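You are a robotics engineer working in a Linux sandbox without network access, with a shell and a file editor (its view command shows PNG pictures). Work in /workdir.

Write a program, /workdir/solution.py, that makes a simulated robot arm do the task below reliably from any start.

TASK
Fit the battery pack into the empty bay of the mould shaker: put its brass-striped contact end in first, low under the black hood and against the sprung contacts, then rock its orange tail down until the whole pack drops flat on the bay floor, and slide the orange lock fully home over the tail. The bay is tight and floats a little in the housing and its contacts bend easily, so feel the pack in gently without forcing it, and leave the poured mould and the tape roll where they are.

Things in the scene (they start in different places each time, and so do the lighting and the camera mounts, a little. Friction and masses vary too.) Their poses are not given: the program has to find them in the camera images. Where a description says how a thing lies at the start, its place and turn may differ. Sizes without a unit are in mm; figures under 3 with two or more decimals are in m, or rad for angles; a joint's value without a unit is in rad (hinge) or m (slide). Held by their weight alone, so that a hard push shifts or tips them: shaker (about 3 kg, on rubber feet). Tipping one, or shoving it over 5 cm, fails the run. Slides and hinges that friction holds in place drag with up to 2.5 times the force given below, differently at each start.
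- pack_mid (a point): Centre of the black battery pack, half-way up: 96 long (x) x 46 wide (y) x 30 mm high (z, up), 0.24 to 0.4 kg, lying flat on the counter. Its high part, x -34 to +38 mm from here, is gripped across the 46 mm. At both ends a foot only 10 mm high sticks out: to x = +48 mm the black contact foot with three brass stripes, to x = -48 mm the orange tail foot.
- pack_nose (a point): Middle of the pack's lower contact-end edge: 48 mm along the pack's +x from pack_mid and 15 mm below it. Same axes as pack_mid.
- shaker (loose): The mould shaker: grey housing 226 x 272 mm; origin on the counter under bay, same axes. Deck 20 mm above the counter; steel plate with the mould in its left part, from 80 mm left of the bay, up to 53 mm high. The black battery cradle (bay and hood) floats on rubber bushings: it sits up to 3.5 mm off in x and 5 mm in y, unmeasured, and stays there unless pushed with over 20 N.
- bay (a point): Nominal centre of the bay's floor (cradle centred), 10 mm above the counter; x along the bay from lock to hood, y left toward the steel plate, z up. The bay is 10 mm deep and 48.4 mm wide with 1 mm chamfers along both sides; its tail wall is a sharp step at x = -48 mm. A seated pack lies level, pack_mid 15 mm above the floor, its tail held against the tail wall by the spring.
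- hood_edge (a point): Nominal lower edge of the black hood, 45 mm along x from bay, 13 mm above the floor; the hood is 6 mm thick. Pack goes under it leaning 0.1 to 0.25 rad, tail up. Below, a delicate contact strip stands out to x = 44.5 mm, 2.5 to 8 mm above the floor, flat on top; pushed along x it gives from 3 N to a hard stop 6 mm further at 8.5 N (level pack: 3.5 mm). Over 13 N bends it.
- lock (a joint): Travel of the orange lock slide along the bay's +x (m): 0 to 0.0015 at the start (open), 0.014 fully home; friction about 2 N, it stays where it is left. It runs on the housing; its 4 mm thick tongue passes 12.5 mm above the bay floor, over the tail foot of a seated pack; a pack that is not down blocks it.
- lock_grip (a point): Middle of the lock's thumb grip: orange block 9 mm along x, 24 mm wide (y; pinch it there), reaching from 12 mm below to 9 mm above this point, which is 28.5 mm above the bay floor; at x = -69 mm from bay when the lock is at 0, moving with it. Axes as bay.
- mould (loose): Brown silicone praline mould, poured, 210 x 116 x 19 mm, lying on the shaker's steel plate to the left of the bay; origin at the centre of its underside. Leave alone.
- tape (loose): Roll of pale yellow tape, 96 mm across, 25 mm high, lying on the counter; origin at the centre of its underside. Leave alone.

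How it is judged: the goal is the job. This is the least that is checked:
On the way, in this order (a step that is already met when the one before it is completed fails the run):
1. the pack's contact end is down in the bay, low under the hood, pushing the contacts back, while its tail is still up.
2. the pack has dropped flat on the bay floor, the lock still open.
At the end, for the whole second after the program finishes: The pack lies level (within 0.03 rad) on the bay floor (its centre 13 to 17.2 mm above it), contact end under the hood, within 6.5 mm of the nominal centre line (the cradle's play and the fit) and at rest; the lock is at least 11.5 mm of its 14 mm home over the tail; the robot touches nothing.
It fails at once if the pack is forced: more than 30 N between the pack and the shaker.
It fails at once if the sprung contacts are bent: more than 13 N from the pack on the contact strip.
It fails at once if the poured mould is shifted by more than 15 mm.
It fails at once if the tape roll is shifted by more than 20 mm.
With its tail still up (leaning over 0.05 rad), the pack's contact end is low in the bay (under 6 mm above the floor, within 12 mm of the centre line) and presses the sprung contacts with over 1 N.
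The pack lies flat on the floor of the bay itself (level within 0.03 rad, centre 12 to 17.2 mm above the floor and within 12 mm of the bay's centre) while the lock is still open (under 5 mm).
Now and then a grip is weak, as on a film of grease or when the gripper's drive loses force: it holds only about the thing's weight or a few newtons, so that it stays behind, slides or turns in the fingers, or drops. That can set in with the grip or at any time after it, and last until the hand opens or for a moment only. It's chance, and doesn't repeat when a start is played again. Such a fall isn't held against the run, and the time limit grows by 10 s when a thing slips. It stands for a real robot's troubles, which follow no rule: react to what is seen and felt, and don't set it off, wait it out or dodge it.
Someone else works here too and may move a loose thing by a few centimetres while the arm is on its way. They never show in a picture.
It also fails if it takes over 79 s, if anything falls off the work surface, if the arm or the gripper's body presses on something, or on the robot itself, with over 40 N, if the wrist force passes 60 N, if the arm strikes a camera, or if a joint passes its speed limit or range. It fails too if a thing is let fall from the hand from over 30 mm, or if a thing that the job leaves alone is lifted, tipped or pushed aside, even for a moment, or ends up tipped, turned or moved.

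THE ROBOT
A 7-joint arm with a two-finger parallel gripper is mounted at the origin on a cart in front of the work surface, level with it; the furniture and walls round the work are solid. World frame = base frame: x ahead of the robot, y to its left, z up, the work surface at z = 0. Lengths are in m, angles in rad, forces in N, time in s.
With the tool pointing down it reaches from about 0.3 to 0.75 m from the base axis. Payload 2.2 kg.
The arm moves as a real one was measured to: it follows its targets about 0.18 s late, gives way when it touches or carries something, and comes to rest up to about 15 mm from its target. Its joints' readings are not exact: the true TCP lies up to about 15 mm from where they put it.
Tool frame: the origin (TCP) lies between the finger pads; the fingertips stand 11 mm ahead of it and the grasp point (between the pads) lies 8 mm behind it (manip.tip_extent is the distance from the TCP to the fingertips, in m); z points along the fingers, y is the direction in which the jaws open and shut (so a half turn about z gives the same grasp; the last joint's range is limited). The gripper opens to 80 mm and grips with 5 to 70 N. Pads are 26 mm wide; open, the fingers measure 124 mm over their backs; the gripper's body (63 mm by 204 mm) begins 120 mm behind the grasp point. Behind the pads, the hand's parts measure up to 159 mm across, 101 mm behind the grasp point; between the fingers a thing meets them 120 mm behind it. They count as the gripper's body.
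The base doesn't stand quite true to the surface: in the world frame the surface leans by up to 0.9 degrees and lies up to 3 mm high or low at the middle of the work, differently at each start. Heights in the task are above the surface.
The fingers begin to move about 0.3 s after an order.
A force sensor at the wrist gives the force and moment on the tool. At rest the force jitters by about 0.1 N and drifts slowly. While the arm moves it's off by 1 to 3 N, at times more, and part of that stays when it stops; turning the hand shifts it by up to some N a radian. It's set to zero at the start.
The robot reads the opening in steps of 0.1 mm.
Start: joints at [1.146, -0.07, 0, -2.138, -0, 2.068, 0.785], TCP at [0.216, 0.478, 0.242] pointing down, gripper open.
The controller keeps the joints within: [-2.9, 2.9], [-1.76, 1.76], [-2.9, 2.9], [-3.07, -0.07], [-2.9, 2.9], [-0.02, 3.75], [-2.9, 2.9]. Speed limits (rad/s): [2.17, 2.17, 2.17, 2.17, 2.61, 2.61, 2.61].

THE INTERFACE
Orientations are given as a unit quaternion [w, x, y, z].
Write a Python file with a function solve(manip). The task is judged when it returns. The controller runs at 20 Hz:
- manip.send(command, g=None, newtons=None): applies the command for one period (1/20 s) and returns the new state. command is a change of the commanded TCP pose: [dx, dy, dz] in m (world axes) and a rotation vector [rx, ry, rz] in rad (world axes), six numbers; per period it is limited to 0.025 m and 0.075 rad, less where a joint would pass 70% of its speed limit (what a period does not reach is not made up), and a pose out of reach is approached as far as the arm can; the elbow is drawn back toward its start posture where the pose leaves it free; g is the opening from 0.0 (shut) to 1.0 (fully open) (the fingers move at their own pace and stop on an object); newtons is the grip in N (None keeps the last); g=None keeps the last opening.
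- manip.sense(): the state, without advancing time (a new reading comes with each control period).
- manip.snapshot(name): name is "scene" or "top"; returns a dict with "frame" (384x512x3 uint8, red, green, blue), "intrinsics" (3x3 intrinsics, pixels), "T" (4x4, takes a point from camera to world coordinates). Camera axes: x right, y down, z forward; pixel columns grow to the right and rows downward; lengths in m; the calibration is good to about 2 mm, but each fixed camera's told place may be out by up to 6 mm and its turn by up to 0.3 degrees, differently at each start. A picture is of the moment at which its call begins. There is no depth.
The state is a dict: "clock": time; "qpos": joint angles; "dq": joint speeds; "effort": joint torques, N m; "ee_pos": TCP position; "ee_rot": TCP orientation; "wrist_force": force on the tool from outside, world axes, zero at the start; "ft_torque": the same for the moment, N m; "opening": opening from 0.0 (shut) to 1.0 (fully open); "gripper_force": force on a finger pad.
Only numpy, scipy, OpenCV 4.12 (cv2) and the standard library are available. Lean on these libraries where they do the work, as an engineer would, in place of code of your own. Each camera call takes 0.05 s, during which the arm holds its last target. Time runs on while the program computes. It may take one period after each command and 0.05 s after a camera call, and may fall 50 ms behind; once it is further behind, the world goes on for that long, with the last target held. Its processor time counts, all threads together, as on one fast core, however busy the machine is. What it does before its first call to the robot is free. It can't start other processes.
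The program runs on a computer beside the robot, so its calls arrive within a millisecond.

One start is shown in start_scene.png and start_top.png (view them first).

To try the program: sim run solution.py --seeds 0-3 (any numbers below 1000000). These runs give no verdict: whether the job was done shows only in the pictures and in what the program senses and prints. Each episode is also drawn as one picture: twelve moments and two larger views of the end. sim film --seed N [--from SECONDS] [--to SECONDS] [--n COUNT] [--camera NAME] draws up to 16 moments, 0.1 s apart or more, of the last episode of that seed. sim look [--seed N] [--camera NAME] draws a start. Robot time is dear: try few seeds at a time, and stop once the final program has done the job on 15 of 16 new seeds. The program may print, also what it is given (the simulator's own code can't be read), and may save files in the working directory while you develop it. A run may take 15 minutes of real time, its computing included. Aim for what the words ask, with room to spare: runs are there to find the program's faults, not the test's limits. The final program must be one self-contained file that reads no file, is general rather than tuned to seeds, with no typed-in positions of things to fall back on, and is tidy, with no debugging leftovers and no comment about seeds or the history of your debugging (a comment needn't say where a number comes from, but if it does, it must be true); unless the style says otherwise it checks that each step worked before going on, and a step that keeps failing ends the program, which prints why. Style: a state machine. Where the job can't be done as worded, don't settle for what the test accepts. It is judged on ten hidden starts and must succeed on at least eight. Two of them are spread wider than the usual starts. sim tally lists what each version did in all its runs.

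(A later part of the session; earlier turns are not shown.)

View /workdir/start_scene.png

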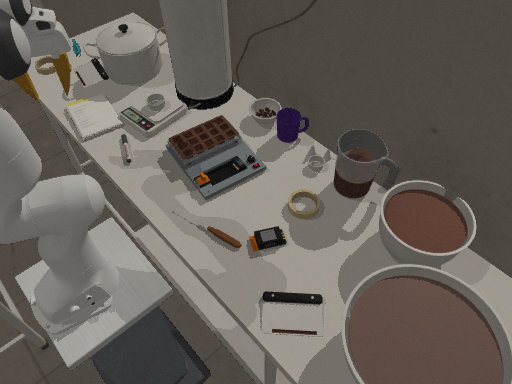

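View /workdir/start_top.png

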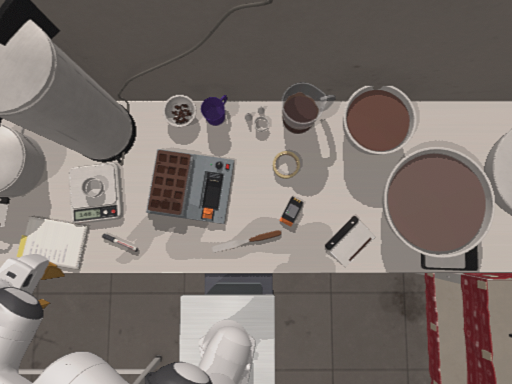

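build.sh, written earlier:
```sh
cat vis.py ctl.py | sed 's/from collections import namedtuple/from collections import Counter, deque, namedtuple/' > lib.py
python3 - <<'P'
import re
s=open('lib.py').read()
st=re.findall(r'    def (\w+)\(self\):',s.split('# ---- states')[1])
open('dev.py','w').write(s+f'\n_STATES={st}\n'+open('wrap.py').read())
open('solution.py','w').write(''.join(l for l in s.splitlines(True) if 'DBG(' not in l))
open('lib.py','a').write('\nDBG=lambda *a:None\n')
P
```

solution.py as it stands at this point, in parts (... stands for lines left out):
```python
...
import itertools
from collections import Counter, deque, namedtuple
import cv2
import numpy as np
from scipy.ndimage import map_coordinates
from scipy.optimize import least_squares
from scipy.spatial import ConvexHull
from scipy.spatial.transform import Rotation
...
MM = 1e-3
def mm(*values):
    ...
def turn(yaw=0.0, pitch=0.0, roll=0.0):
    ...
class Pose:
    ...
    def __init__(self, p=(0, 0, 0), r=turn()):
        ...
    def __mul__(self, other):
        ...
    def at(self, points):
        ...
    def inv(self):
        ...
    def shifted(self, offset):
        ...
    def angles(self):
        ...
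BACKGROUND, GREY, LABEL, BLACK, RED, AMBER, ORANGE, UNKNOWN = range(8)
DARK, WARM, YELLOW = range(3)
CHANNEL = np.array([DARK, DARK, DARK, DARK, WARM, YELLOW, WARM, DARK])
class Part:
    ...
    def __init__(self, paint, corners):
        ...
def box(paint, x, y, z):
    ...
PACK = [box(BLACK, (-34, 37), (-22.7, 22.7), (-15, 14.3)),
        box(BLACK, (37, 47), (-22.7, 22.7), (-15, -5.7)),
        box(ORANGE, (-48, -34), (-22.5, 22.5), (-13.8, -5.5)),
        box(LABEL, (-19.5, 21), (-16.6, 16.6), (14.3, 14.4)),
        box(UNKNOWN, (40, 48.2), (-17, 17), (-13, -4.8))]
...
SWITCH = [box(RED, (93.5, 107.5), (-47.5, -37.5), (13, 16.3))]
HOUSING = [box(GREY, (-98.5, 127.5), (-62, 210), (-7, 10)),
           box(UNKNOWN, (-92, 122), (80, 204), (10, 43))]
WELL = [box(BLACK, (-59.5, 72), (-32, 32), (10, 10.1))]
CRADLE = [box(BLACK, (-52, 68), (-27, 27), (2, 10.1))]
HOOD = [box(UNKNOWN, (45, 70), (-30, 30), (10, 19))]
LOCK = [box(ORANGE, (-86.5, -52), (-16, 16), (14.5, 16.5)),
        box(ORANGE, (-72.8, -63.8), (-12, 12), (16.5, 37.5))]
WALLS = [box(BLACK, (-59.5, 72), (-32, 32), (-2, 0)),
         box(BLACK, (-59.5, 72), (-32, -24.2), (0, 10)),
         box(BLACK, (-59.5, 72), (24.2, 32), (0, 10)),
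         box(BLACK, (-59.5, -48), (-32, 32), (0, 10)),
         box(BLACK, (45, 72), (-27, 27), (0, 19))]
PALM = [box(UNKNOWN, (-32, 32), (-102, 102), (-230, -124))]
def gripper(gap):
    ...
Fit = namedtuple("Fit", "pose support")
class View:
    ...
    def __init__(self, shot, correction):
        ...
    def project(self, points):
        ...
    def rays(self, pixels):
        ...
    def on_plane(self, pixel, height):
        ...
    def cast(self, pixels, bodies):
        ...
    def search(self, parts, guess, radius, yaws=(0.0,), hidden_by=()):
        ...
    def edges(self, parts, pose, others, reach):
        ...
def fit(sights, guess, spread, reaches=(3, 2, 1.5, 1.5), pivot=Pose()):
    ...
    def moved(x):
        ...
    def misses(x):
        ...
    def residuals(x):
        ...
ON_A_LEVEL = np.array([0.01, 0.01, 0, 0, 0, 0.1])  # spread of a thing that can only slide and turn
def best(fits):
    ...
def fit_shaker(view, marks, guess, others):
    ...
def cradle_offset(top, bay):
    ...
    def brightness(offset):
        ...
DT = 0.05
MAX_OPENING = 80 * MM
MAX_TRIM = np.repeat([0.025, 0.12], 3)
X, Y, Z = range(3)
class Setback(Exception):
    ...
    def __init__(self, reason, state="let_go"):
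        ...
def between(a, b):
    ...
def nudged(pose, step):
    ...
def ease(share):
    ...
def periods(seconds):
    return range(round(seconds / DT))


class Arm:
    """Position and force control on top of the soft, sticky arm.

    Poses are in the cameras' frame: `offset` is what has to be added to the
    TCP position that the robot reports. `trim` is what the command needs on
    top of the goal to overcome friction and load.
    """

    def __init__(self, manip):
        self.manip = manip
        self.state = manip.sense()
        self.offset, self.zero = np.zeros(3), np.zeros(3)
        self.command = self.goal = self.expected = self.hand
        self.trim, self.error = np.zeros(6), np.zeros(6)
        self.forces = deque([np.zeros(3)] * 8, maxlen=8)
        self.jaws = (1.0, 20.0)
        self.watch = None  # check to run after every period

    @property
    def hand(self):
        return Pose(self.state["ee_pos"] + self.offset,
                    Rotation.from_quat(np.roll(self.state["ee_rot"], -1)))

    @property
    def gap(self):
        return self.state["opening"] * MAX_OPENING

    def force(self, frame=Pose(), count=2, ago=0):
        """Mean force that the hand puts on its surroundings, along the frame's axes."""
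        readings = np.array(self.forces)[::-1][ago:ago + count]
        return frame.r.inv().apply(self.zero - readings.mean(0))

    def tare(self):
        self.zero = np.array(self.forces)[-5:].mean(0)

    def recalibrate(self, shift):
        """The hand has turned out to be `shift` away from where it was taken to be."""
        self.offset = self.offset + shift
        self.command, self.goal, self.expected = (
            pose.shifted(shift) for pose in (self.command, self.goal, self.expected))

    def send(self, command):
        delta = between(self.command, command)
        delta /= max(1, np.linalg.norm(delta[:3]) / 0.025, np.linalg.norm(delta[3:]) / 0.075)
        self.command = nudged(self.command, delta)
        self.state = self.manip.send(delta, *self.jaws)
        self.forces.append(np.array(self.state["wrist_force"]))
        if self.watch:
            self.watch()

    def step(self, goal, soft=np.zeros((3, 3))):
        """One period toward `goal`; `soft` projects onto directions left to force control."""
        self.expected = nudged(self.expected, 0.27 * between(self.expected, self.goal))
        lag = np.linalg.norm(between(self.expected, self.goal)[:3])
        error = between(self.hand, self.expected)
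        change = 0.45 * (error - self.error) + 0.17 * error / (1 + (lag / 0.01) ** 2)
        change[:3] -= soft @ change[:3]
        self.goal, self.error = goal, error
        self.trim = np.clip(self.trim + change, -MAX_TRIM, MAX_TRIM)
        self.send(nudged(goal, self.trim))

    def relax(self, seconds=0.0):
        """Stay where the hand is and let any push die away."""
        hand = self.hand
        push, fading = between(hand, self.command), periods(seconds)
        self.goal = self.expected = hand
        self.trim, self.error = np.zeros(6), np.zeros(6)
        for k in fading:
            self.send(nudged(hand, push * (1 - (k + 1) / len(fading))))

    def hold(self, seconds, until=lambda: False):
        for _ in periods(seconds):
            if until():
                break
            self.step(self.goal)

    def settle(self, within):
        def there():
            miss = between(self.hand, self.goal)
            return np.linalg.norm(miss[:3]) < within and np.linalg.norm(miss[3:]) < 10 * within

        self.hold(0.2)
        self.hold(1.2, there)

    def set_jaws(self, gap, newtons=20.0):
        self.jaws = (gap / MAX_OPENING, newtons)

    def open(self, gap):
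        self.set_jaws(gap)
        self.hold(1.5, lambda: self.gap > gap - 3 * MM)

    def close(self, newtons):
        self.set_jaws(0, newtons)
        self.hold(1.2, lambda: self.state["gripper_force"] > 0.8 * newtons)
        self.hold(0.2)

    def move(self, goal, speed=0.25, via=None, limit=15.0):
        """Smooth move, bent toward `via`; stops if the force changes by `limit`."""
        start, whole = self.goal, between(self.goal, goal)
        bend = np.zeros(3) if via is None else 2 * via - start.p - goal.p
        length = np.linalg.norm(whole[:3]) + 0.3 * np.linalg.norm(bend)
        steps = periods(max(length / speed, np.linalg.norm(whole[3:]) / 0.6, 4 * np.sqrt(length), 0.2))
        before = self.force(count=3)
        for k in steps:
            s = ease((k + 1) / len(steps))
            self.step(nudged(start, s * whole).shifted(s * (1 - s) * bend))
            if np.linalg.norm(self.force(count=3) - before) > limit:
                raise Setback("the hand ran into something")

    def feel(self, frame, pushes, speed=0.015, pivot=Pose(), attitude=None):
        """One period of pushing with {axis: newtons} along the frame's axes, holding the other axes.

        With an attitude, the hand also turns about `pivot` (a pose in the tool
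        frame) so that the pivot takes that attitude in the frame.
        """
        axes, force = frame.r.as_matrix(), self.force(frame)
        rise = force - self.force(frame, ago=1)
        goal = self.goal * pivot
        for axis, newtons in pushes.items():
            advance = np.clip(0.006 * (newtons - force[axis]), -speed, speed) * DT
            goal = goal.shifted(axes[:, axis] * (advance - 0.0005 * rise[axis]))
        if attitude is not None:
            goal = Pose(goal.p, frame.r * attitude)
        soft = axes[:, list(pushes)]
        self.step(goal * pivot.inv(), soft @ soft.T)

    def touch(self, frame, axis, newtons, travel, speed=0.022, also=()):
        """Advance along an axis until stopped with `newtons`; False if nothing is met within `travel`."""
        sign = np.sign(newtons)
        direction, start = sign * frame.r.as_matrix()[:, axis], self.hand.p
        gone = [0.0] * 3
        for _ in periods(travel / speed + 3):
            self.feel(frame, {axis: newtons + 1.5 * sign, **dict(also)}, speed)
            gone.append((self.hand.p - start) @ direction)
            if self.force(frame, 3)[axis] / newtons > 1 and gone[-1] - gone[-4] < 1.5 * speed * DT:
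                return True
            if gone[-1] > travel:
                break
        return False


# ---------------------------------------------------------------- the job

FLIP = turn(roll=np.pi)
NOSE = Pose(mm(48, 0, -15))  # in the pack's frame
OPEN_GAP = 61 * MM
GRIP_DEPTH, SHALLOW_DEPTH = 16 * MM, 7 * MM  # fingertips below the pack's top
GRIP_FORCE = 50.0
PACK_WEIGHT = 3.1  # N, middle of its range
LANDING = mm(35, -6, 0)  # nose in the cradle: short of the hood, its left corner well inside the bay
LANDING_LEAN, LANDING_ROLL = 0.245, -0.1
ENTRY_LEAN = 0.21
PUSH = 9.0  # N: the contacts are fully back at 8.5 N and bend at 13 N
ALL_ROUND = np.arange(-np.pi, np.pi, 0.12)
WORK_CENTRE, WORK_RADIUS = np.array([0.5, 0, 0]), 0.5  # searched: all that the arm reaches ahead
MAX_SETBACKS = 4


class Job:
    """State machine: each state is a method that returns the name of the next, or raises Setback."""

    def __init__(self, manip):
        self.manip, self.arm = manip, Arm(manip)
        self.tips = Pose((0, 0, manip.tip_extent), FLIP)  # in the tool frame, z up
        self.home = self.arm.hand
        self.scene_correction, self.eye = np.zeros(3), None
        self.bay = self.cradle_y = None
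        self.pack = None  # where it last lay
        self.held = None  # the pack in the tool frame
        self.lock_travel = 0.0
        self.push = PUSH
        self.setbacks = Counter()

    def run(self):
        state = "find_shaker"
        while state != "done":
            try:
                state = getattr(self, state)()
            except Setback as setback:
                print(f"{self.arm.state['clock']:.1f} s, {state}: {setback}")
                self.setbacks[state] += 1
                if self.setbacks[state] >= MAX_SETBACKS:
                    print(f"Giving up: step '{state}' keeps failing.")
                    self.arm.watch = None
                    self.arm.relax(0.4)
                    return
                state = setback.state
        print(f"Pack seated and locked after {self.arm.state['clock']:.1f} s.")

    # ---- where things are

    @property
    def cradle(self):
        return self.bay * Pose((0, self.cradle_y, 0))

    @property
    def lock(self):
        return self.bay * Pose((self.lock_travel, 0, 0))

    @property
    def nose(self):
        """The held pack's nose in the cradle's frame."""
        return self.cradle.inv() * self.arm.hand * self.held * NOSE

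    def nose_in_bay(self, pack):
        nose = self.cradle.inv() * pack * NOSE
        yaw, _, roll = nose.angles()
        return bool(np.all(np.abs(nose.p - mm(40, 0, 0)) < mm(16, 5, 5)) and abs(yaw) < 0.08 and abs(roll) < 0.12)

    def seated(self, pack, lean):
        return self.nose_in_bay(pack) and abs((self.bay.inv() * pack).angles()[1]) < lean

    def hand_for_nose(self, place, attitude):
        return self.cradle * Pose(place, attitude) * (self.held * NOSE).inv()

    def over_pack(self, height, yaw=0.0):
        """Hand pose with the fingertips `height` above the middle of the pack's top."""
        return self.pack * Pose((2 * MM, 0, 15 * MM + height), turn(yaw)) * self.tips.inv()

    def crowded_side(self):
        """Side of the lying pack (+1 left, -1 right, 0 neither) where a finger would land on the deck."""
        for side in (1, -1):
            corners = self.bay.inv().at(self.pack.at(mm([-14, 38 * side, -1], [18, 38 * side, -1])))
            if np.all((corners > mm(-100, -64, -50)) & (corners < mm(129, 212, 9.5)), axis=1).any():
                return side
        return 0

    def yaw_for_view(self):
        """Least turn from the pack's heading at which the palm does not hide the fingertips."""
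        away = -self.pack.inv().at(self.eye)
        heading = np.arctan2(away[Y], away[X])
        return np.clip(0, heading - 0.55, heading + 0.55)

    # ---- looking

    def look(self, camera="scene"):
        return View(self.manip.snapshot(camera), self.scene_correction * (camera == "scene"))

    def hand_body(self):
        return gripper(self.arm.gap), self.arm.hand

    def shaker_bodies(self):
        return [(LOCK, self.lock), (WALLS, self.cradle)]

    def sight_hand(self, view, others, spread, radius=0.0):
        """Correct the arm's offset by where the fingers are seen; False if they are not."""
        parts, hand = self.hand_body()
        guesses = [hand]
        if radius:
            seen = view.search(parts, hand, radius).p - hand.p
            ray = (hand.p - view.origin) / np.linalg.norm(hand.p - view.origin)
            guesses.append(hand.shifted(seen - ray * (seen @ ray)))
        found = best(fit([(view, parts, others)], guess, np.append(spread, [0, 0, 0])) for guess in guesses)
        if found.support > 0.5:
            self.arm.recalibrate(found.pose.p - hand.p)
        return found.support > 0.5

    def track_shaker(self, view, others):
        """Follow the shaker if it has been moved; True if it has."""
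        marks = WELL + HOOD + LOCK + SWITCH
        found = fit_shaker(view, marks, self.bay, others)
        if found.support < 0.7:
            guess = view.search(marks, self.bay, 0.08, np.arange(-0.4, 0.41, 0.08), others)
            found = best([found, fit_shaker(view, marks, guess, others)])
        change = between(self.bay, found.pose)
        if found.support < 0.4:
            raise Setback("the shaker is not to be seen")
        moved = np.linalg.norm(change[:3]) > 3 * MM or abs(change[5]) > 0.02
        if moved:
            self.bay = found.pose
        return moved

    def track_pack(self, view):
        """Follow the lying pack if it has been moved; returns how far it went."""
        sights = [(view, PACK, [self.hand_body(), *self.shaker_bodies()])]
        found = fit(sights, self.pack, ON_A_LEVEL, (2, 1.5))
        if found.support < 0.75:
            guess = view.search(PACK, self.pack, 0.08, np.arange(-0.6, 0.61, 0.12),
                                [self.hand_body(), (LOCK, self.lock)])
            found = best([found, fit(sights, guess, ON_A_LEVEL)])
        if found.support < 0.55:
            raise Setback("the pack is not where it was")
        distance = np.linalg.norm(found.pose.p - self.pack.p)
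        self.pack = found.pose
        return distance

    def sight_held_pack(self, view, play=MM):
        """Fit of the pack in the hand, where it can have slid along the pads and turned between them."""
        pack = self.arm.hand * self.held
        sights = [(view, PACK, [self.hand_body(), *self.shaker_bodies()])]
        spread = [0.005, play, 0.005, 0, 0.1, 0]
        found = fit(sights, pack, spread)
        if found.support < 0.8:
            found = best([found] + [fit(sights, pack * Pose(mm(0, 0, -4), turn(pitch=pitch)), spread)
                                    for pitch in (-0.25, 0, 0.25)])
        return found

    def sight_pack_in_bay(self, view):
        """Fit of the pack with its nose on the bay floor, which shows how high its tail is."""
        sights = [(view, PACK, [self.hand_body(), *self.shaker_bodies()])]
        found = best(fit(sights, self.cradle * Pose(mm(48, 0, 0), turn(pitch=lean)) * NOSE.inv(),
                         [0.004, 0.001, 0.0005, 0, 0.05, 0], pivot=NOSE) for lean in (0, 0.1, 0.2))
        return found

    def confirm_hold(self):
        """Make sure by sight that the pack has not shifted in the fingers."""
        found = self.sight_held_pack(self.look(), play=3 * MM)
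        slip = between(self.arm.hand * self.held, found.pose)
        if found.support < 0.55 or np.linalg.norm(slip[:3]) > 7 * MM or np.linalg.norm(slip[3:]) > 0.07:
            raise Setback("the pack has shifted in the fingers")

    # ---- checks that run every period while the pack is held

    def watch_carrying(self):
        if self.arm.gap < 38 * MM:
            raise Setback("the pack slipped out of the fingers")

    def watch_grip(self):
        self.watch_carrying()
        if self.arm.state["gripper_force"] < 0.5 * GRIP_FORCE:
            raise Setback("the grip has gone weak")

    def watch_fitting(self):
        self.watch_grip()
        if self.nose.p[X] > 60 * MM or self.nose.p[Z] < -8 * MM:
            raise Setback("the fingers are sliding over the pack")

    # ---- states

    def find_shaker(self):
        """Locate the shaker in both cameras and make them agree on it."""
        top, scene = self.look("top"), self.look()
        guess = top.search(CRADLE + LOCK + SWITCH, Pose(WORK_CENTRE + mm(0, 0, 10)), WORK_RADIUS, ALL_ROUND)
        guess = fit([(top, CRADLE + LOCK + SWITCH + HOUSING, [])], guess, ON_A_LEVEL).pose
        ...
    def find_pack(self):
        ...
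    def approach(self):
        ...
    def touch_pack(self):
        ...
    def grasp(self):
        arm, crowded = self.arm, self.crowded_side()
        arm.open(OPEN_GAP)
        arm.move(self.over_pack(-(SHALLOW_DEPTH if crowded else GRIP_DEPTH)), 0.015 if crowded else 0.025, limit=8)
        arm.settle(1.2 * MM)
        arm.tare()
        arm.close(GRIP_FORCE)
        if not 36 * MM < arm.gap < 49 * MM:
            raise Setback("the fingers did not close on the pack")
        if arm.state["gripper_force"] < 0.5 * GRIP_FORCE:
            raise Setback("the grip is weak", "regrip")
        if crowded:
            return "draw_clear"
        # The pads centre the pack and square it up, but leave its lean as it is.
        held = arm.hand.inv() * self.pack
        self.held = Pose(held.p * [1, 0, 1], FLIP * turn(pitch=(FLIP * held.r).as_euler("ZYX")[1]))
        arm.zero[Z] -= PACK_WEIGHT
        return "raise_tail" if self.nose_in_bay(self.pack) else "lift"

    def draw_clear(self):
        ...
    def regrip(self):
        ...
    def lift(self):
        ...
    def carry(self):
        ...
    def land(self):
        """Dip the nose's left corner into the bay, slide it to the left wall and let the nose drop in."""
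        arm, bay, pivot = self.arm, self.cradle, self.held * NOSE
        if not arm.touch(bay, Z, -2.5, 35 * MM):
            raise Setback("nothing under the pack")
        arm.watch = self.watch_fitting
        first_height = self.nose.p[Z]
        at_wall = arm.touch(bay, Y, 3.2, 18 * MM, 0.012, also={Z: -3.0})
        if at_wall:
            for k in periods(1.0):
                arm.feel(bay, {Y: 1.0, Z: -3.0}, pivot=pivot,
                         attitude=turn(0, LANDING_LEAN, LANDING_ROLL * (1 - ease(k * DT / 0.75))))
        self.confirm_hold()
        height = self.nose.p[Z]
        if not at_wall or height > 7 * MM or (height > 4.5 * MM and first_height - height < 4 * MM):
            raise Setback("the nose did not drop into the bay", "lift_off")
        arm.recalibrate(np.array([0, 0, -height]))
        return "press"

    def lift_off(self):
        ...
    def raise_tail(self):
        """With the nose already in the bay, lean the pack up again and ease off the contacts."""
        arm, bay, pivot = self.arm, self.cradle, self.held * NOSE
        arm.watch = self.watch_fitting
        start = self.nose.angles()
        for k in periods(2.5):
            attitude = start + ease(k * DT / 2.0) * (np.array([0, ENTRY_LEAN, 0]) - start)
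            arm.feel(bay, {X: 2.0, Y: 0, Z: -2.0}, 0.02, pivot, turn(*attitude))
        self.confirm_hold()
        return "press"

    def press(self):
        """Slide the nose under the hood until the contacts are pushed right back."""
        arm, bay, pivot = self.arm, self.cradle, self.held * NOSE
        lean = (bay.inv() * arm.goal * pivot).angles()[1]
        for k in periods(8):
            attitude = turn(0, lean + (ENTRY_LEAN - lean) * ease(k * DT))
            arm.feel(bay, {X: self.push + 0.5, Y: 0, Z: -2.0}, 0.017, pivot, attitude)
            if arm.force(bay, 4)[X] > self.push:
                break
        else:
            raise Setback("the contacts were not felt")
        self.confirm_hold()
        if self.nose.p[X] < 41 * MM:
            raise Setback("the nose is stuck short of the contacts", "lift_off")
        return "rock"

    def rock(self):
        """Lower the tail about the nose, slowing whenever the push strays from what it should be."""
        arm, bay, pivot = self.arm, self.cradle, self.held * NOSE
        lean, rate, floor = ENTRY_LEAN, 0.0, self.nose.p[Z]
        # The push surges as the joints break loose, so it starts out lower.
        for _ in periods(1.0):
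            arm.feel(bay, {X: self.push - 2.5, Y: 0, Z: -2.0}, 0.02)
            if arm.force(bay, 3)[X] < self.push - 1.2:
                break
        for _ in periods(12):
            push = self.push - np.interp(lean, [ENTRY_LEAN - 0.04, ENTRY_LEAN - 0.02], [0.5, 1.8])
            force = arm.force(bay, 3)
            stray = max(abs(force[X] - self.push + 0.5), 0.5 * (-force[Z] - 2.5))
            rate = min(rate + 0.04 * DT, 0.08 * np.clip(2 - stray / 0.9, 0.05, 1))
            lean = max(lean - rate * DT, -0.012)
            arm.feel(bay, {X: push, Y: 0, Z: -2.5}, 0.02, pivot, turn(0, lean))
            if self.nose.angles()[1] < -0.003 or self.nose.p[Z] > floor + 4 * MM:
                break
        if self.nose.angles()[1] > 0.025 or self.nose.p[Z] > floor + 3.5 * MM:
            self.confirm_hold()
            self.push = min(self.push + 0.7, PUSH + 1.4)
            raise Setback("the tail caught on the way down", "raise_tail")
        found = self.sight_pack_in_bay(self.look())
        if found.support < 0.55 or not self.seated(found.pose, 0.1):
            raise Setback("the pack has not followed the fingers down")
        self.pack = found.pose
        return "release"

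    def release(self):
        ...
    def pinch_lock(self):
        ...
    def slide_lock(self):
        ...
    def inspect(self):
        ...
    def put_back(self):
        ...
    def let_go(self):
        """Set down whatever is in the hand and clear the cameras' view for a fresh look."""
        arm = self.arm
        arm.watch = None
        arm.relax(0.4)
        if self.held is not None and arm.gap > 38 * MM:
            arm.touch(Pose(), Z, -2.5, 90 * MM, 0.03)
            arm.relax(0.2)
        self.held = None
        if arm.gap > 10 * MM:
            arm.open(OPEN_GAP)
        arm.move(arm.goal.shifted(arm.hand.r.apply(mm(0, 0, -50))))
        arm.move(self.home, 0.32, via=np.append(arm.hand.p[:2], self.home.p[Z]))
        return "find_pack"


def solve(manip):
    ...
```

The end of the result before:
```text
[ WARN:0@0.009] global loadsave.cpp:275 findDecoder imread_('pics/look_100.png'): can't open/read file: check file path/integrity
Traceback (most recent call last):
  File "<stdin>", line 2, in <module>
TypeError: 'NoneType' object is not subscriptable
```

```bash
cd /workdir; ls pics | grep look | sort -V | tr '\n' ' '; python3 - <<'E'
import cv2,glob,pickle,numpy as np,re
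F=sorted(glob.glob('pics/look_*'),key=lambda f:int(re.findall(r'\d+',f)[0]))[-24:]
I={100+i:cv2.imread(f)[...,::-1].astype(float) for i,f in enumerate(F)}
for k,f in enumerate(sorted(glob.glob('data/s_*'))):
    if k in(1,7,17,19,22,23):
        a=pickle.load(open(f,'rb'))['top']['frame'];print(k,min(I,key=lambda i:abs(I[i]-a).mean()))
E
```

```text
look_1.png look_2.png look_3.png look_4.png look_5.png look_6.png look_7.png look_8.png look_9.png look_10.png look_11.png look_12.png look_13.png look_14.png look_15.png look_16.png look_17.png look_18.png look_19.png look_20.png look_21.png look_22.png look_23.png look_24.png look_25.png look_26.png 1 119
7 114
17 102
19 106
22 116
23 123
```

```bash
cd /workdir; for s in 119 114 102 106 116 123; do sim run dev.py --seeds $s > out_$s.txt & done; wait; for s in 119 114 102 106 116 123; do grep -vE " (inhand|offset|wall|bay|lockgap|drawn)" out_$s.txt; done
```

```text
seed 119: ran (40.5 s, 0.35 s of it while the program computed)
  peaks (forces smoothed over 0.04 s; joint_speed as a share of its limit): {'wrist_N': 9.18, 'joint_speed': 0.31}; upsets: ['pack was moved 27 mm at 3.1 s']
  printed:
       0.0 shaker [-0.0, 0.1, 0.0] -0.0009 0.9369
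       0.0 found [648.3, -194.5, 13.5] [514.4, 0.0, 0.0] 0.9809 [229.6, -209.9, -11.5]
       5.0 hand [-5.9, 7.8, 0.2] 0.9074
       5.0 pack [-27.0, -5.9, 0.0] -0.0002 1.0
       6.1 hand [-0.3, 0.0, -0.2] 0.9444
       6.1 pack [-0.0, -0.1, 0.0] -0.0008 0.9799
       7.9 touch 0.0066
       7.9 hand [3.8, 2.8, 0.0] 0.8776
       8.2 pack [0.5, -0.1, 0.0] -0.0031 0.9919
       15.2 shaker [-0.1, -0.4, 0.0] -0.0002 0.8936
       15.2 hand [0.1, 2.2, 1.8] 0.9688
       15.2 held [-1.4, -0.1, -0.9] [0.0, 0.6, -0.0] 1.0
       18.1 first [35.1, -6.0, 6.7] [0.1, 246.9, -98.6]
       20.9 floor [41.4, 4.2, -1.6] [-4.3, 244.6, 3.1]
       20.9 held [0.4, -0.7, -0.0] [-0.0, -3.0, 0.0] 1.0
       24.6 pressed [50.4, 4.2, 1.3] [1.0, 213.4, -0.9]
       24.6 held [-0.9, -1.3, -0.8] [0.0, 2.0, 0.0] 0.9701
       29.5 rocked [50.8, 7.2, 2.0] [0.8, -4.3, -1.2]
       29.5 inbay [48.4, 0.4, 0.1] 0.0356 0.9756
       30.9 hand [-0.5, -3.9, -0.4] 0.9589
       36.8 lock 1.0 0.0145
       39.1 inbay [46.2, 0.6, 0.1] 0.0203 1.0
       39.1 final 0.0133 1.0
    Pack seated and locked after 39.1 s.
    LOG 0baf24
1 run
seed 114: ran (40.4 s, 0.3 s of it while the program computed)
  peaks (forces smoothed over 0.04 s; joint_speed as a share of its limit): {'wrist_N': 9.17, 'joint_speed': 0.35}
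  printed:
       0.0 shaker [-0.0, -0.0, 0.0] 0.0035 0.9548
       0.0 found [403.1, -303.3, 15.6] [-933.6, 0.0, 0.0] 0.994 [-126.6, -264.3, -9.4]
       5.0 hand [-9.9, 0.1, -4.3] 0.9231
       5.0 pack [-0.1, 0.1, 0.0] 0.0028 0.9863
       7.2 touch -0.0011
       7.2 hand [-1.6, -0.9, 0.0] 0.9048
       7.5 pack [0.1, -0.1, 0.0] 0.0026 0.9921
       15.0 shaker [-0.2, -1.1, 0.0] 0.0051 0.8352
       15.0 hand [-1.8, 1.7, 1.0] 0.9756
       15.0 held [0.0, -0.1, 0.3] [-0.0, -25.7, -0.0] 0.9863
       18.6 first [32.9, -5.6, 8.4] [0.3, 245.1, -100.2]
       21.2 floor [36.3, 0.8, 0.3] [-2.5, 241.7, -0.5]
       21.2 held [-0.2, -0.4, 1.2] [-0.0, -34.4, 0.0] 0.9851
       24.5 pressed [53.4, 0.7, 0.9] [2.7, 210.3, 1.2]
       24.5 held [-1.7, -0.7, 1.4] [-0.0, -18.5, 0.0] 0.9891
       29.4 rocked [54.0, 3.1, 2.1] [0.2, -5.9, 1.2]
       29.4 inbay [49.6, -0.4, -0.4] 0.0805 0.9221
       30.9 hand [0.9, -1.8, -0.1] 0.9286
       36.7 lock 1.0 0.0145
       39.0 inbay [51.0, 1.2, 0.3] 0.0239 1.0
       39.0 final 0.0134 1.0
    Pack seated and locked after 39.0 s.
    LOG 45c156
1 run
seed 102: ran (43.03 s, 0.48 s of it while the program computed)
  peaks (forces smoothed over 0.04 s; joint_speed as a share of its limit): {'wrist_N': 9.18, 'joint_speed': 0.38}; upsets: ['pack was moved 26 mm at 3.2 s']
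  printed:
       0.0 shaker [-0.0, -0.0, 0.0] 0.005 0.7108
       0.0 found [384.5, -396.7, 11.4] [-651.6, 0.0, 0.0] 0.9641 [-42.1, -530.8, -13.6]
       5.3 hand [2.3, 6.2, 3.2] 0.902
       5.3 pack [-24.7, 8.1, 0.0] 0.0006 0.9342
       6.5 hand [-0.1, -0.1, -0.0] 0.8824
       6.5 pack [0.1, 0.2, 0.0] -0.001 0.9771
       8.3 touch 0.0073
       8.3 hand [2.1, 2.4, 0.0] 0.8889
       8.6 pack [0.7, -0.8, 0.0] -0.0005 0.9727
       16.0 shaker [0.1, -0.3, 0.0] -0.0033 0.738
       16.0 hand [-2.6, 2.2, 0.5] 0.9692
       16.0 held [0.7, -0.1, -1.6] [0.0, 4.7, -0.0] 1.0
       19.7 first [33.4, -6.4, 6.6] [0.1, 244.9, -100.6]
       22.7 floor [41.0, 3.5, -1.5] [-3.6, 244.8, 4.6]
       22.7 held [0.4, -0.4, 1.4] [0.0, -38.8, 0.0] 0.9464
       26.6 pressed [52.6, 3.3, 1.1] [0.2, 213.6, -0.2]
       26.6 held [-0.8, -1.2, -0.6] [0.0, -6.4, 0.0] 0.9692
       31.8 rocked [53.2, 6.8, 1.9] [-0.1, -6.8, -1.7]
       31.8 inbay [50.3, 0.3, 0.1] 0.0375 1.0
       33.3 hand [0.1, -3.9, -0.4] 0.9595
       39.3 lock 1.0 0.0145
       41.6 inbay [48.2, 0.6, 0.2] 0.0272 1.0
       41.6 final 0.014 0.875
    Pack seated and locked after 41.6 s.
    LOG b4dd0c
1 run
seed 106: ran (39.78 s, 0.38 s of it while the program computed)
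  peaks (forces smoothed over 0.04 s; joint_speed as a share of its limit): {'wrist_N': 9.33, 'joint_speed': 0.35}
  printed:
       0.0 shaker [0.0, -0.0, 0.0] 0.0028 0.8366
       0.0 found [600.2, -227.9, 14.6] [-222.1, 0.0, 0.0] 0.991 [107.3, -277.8, -10.4]
       5.1 hand [-5.3, -0.5, -3.4] 0.9375
       5.1 pack [0.2, -0.4, 0.0] 0.008 0.9926
       7.0 touch 0.0024
       7.0 hand [0.2, 0.4, -0.0] 0.913
       7.4 pack [0.3, -0.1, 0.0] -0.0029 0.9758
       14.3 shaker [-0.1, -0.2, 0.0] -0.0005 0.7268
       14.3 hand [-1.9, 2.6, 1.8] 0.9882
       14.3 held [-0.0, -0.2, -0.8] [0.0, -21.3, -0.0] 1.0
       17.9 first [34.3, -6.2, 8.6] [0.2, 246.3, -100.7]
       20.7 floor [38.2, 2.5, 0.9] [-4.4, 242.3, 2.0]
       20.7 held [0.3, -0.6, 0.4] [-0.0, -17.0, -0.0] 1.0
       24.1 pressed [50.9, 2.4, 0.6] [3.0, 209.7, 2.1]
       24.1 held [-1.1, -0.7, 1.1] [0.0, -13.6, 0.0] 1.0
       29.0 rocked [51.4, 5.4, 1.4] [0.6, -4.5, -1.1]
       29.0 inbay [48.8, 0.4, 0.1] 0.0443 1.0
       30.4 hand [0.8, -2.6, -0.1] 0.974
       36.1 lock 1.0 0.0141
       38.4 inbay [48.0, 1.1, 0.2] 0.0288 1.0
       38.4 final 0.0128 0.9032
    Pack seated and locked after 38.4 s.
    LOG e0e067
1 run
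seed 116: ran (40.81 s, 0.26 s of it while the program computed)
  peaks (forces smoothed over 0.04 s; joint_speed as a share of its limit): {'wrist_N': 9.1, 'joint_speed': 0.39}
  printed:
       0.0 shaker [0.0, 0.0, 0.0] 0.0036 0.8492
       0.0 found [337.0, -387.6, 12.2] [-782.0, 0.0, 0.0] 0.9907 [-269.1, -415.1, -12.8]
       5.1 hand [-5.1, 5.7, 0.0] 0.96
       5.1 pack [0.4, -0.4, 0.0] 0.0035 0.9789
       7.0 touch 0.0081
       7.0 hand [2.3, 2.3, -0.0] 0.8936
       7.3 pack [0.1, -0.0, 0.0] -0.0001 1.0
       15.4 shaker [0.1, -0.4, 0.0] 0.0029 0.858
       15.4 hand [-4.9, 1.8, -1.2] 0.973
       15.4 held [0.8, -0.1, 1.6] [0.0, -17.4, 0.0] 1.0
       19.1 first [33.1, -5.8, 7.6] [-0.1, 245.4, -100.3]
       21.9 floor [37.4, 1.8, -0.3] [-1.7, 237.9, 1.0]
       21.9 held [0.0, -0.8, 0.8] [0.0, -17.9, -0.0] 1.0
       25.2 pressed [51.0, 1.8, 0.7] [1.2, 211.6, 0.5]
       25.2 held [-0.9, -1.0, 0.3] [0.0, -17.6, -0.0] 0.987
       29.9 rocked [51.7, 4.2, 1.4] [0.4, -4.9, 1.4]
       29.9 inbay [49.1, 0.4, 0.1] 0.0369 1.0
       31.4 hand [2.1, -1.1, 0.0] 0.8571
       37.1 lock 1.0 0.0137
       39.4 inbay [49.2, 0.9, 0.2] 0.0085 1.0
       39.4 final 0.0121 1.0
    Pack seated and locked after 39.4 s.
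    LOG f6fd1f
1 run
seed 123: ran (41.36 s, 0.66 s of it while the program computed)
  peaks (forces smoothed over 0.04 s; joint_speed as a share of its limit): {'wrist_N': 9.22, 'joint_speed': 0.36}; upsets: ['pack was moved 18 mm at 2.9 s']
  printed:
       0.0 shaker [0.1, 0.0, 0.0] -0.004 0.8333
       0.0 found [348.3, -244.9, 15.7] [-315.5, 0.0, 0.0] 0.997 [-127.0, -137.8, -9.3]
       5.2 hand [-2.8, 6.6, 2.2] 0.9423
       5.2 pack [15.7, -7.4, -0.0] -0.0036 1.0
       6.3 hand [-0.2, -0.0, 0.0] 0.9231
       6.3 pack [0.0, 0.0, 0.0] -0.0014 1.0
       8.1 touch 0.0078
       8.1 hand [2.8, 3.0, 0.0] 0.9184
       8.4 pack [0.4, -0.4, 0.0] -0.0011 0.9917
       15.6 shaker [-0.0, -1.2, 0.0] -0.0044 0.8125
       15.6 hand [-0.3, 2.1, 1.6] 0.9383
       15.6 held [0.1, -0.3, -2.4] [-0.0, -20.8, 0.0] 0.9863
       18.8 first [32.8, -5.9, 9.5] [-4.1, 244.7, -102.0]
       21.3 floor [38.4, -0.9, 1.6] [-1.3, 236.3, 1.6]
       21.3 held [0.4, -0.6, -0.1] [-0.0, -9.2, -0.0] 1.0
       25.5 pressed [52.2, -1.1, 3.7] [1.8, 210.1, 0.8]
       25.5 held [-1.5, -0.6, 1.2] [0.0, 50.6, 0.0] 1.0
       30.3 rocked [52.7, 0.9, 2.7] [0.1, -5.2, 1.5]
       30.3 inbay [51.7, -0.6, -0.4] 0.052 0.9667
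       31.8 hand [1.1, -1.4, -0.0] 0.8986
       37.6 lock 1.0 0.0146
       40.0 inbay [50.9, -0.0, 0.0] 0.0153 0.9855
       40.0 final 0.0134 1.0
    Pack seated and locked after 40.0 s.
    LOG f7be92
1 run
```

```bash
cd /workdir; python3 pl.py f7be92 17 32
```

View /workdir/z.png

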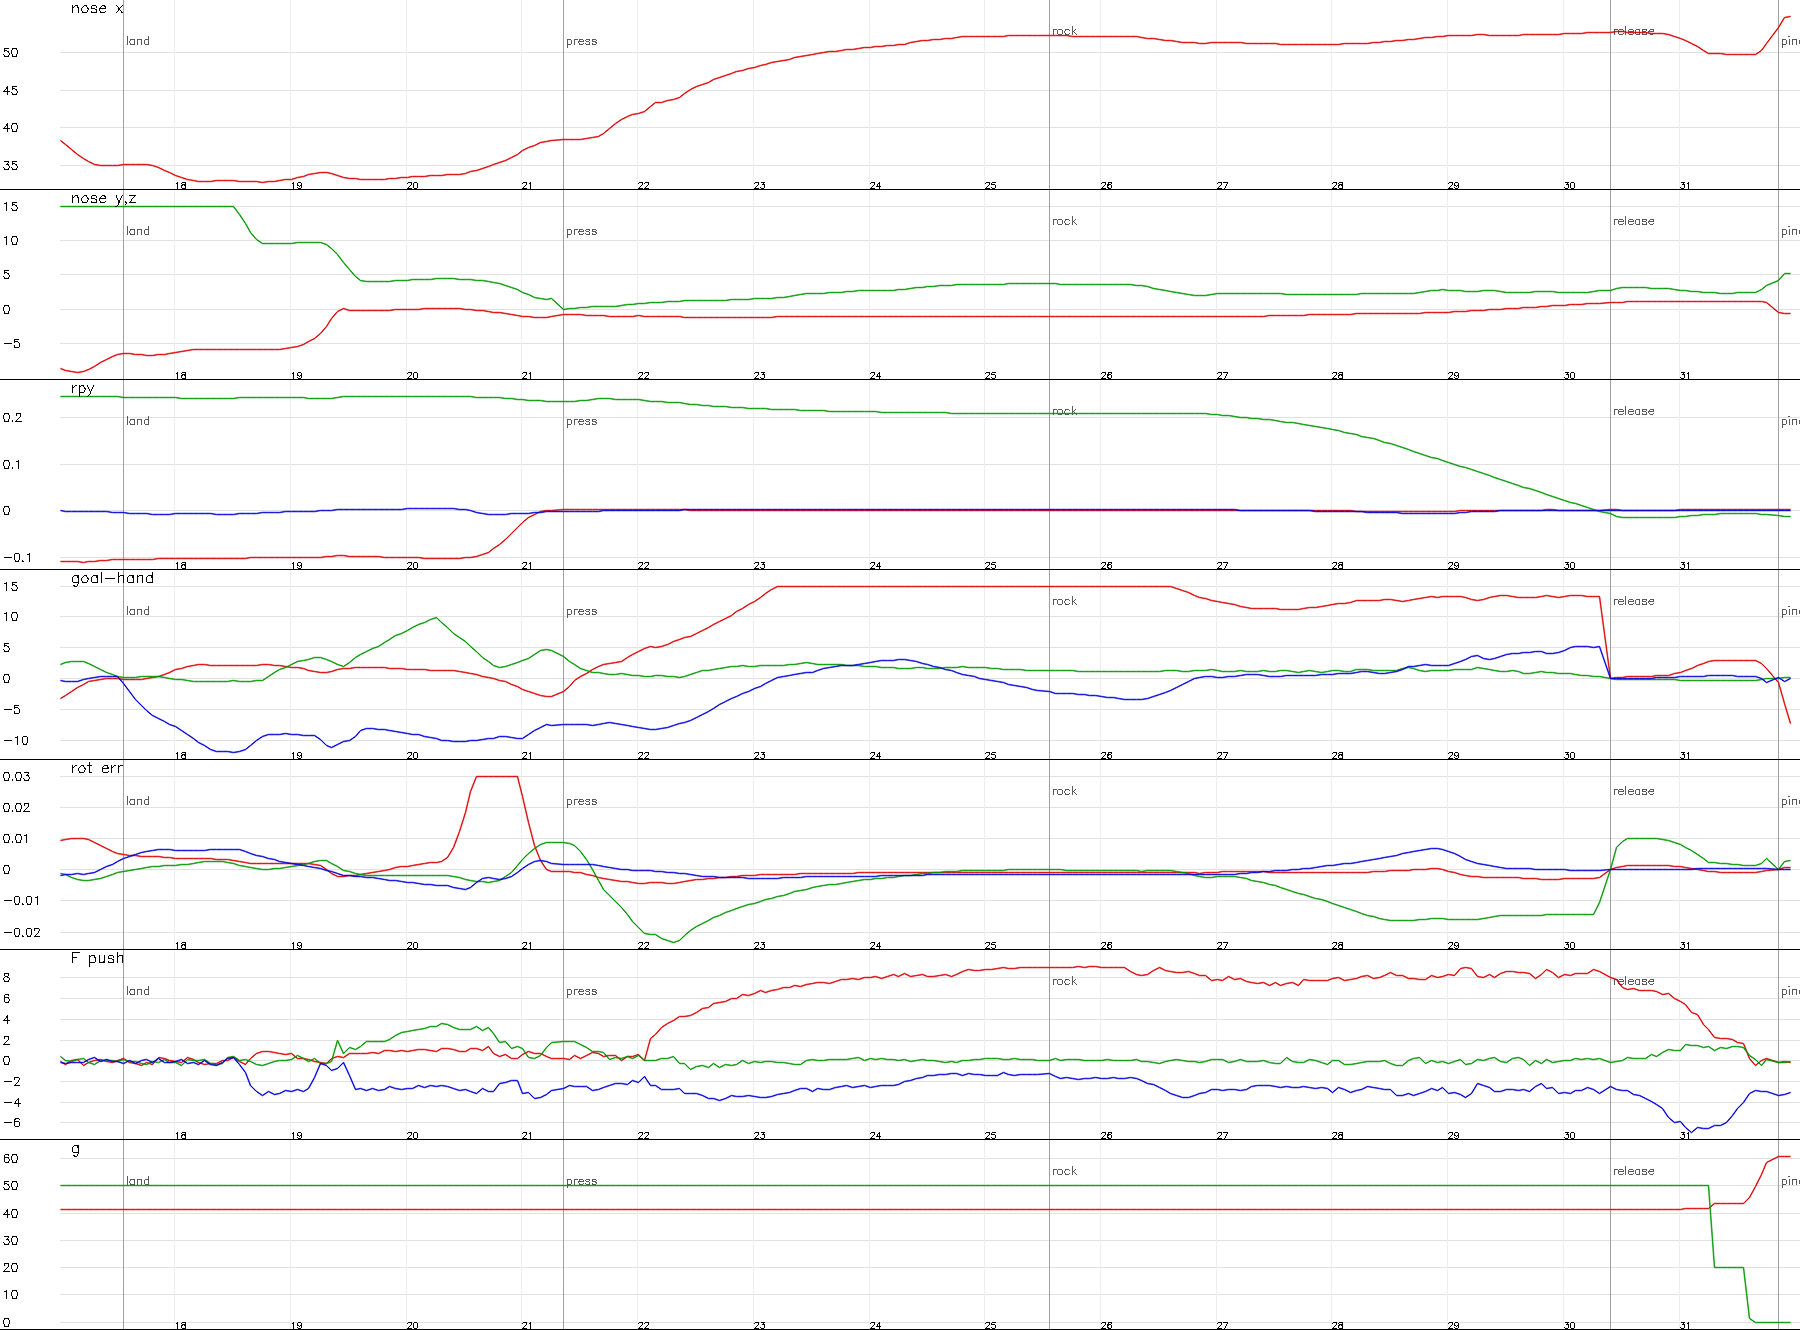

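```bash
cd /workdir; python3 - <<'E'
s=open('ctl.py').read()
s=s.replace("OPEN_GAP = 61 * MM\n","OPEN_GAP, HOLDING_GAP = 61 * MM, 34 * MM  # jaws narrower than the second cannot be holding the pack\n")
s=s.replace("if self.arm.gap < 38 * MM:\n            raise","if self.arm.gap < HOLDING_GAP:\n            raise").replace("if not 36 * MM < arm.gap < 49","if not HOLDING_GAP < arm.gap < 49").replace("and arm.gap > 38 * MM:","and arm.gap > HOLDING_GAP:")
s=s.replace('''    # ---- states
''','''    def push_nose(self, newtons, lean):
        """One period of pushing the nose along the bay floor, which the contacts try to lift it from."""
        arm, bay = self.arm, self.cradle
        down = 2.0 + max(arm.force(bay, 4)[X], 0) * np.tan(lean)
        arm.feel(bay, {X: newtons, Y: 0, Z: -down}, 0.018, self.held * NOSE, turn(pitch=lean))

    # ---- states
''')
s=s.replace("# ---- checks that run every period while the pack is held","# ---- period by period, while the pack is held")
a=s.index("        arm, bay, pivot = self.arm, self.cradle, self.held * NOSE\n        lean = (bay.inv()");b=s.index("            if arm.force(bay, 4)[X] > self.push:")
s=s[:a]+'''        arm, bay = self.arm, self.cradle
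        lean = self.nose.angles()[1]
        for k in periods(8):
            self.push_nose(self.push + 0.7, lean + (ENTRY_LEAN - lean) * ease(k * DT))
'''+s[b:]
a=s.index("        arm, bay, pivot = self.arm, self.cradle, self.held * NOSE\n        lean, rate");b=s.index("            if self.nose.angles()[1] < -0.003")
s=s[:a]+'''        arm, bay = self.arm, self.cradle
        lean, rate, floor = ENTRY_LEAN, 0.0, self.nose.p[Z]
        # The push surges as the joints break loose, so it starts out lower.
        for _ in periods(1.0):
            self.push_nose(self.push - 2.5, lean)
            if arm.force(bay, 3)[X] < self.push - 1.2:
                break
        for _ in periods(12):
            force = arm.force(bay, 3)
            stray = max(abs(force[X] - self.push + 0.5), 0.5 * (-force[Z] - 3.5))
            rate = min(rate + 0.04 * DT, 0.08 * np.clip(2 - stray / 0.9, 0.05, 1))
            lean = max(lean - rate * DT, -0.012)
            self.push_nose(self.push - np.interp(ENTRY_LEAN - lean, [0.02, 0.04], [1.8, 0.5]), lean)
'''+s[b:]
open('ctl.py','w').write(s)
E
sh build.sh; sim run dev.py --seeds 123 | grep -E "peaks|pressed|rocked|inbay|final|Pack|s, "; python3 pl.py f7be92 17 32; grep -n -iE "dbg|seed" solution.py; awk 'length>120' solution.py; wc -l solution.py
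```

View /workdir/z.png

```text
seed 123: ran (39.74 s, 0.39 s of it while the program computed)
  peaks (forces smoothed over 0.04 s; joint_speed as a share of its limit): {'wrist_N': 9.49, 'joint_speed': 0.36}; upsets: ['pack was moved 18 mm at 2.6 s']
       23.8 pressed [51.8, -1.1, 1.3] [1.5, 211.0, 0.2]
       28.6 rocked [52.7, 0.9, 2.3] [0.2, -6.3, 1.5]
       28.6 inbay [52.4, -0.1, 0.0] 0.0313 1.0
       38.3 inbay [50.8, -0.1, 0.0] 0.0161 1.0
       38.3 final 0.0136 0.9643
    Pack seated and locked after 38.3 s.
946 solution.py
```

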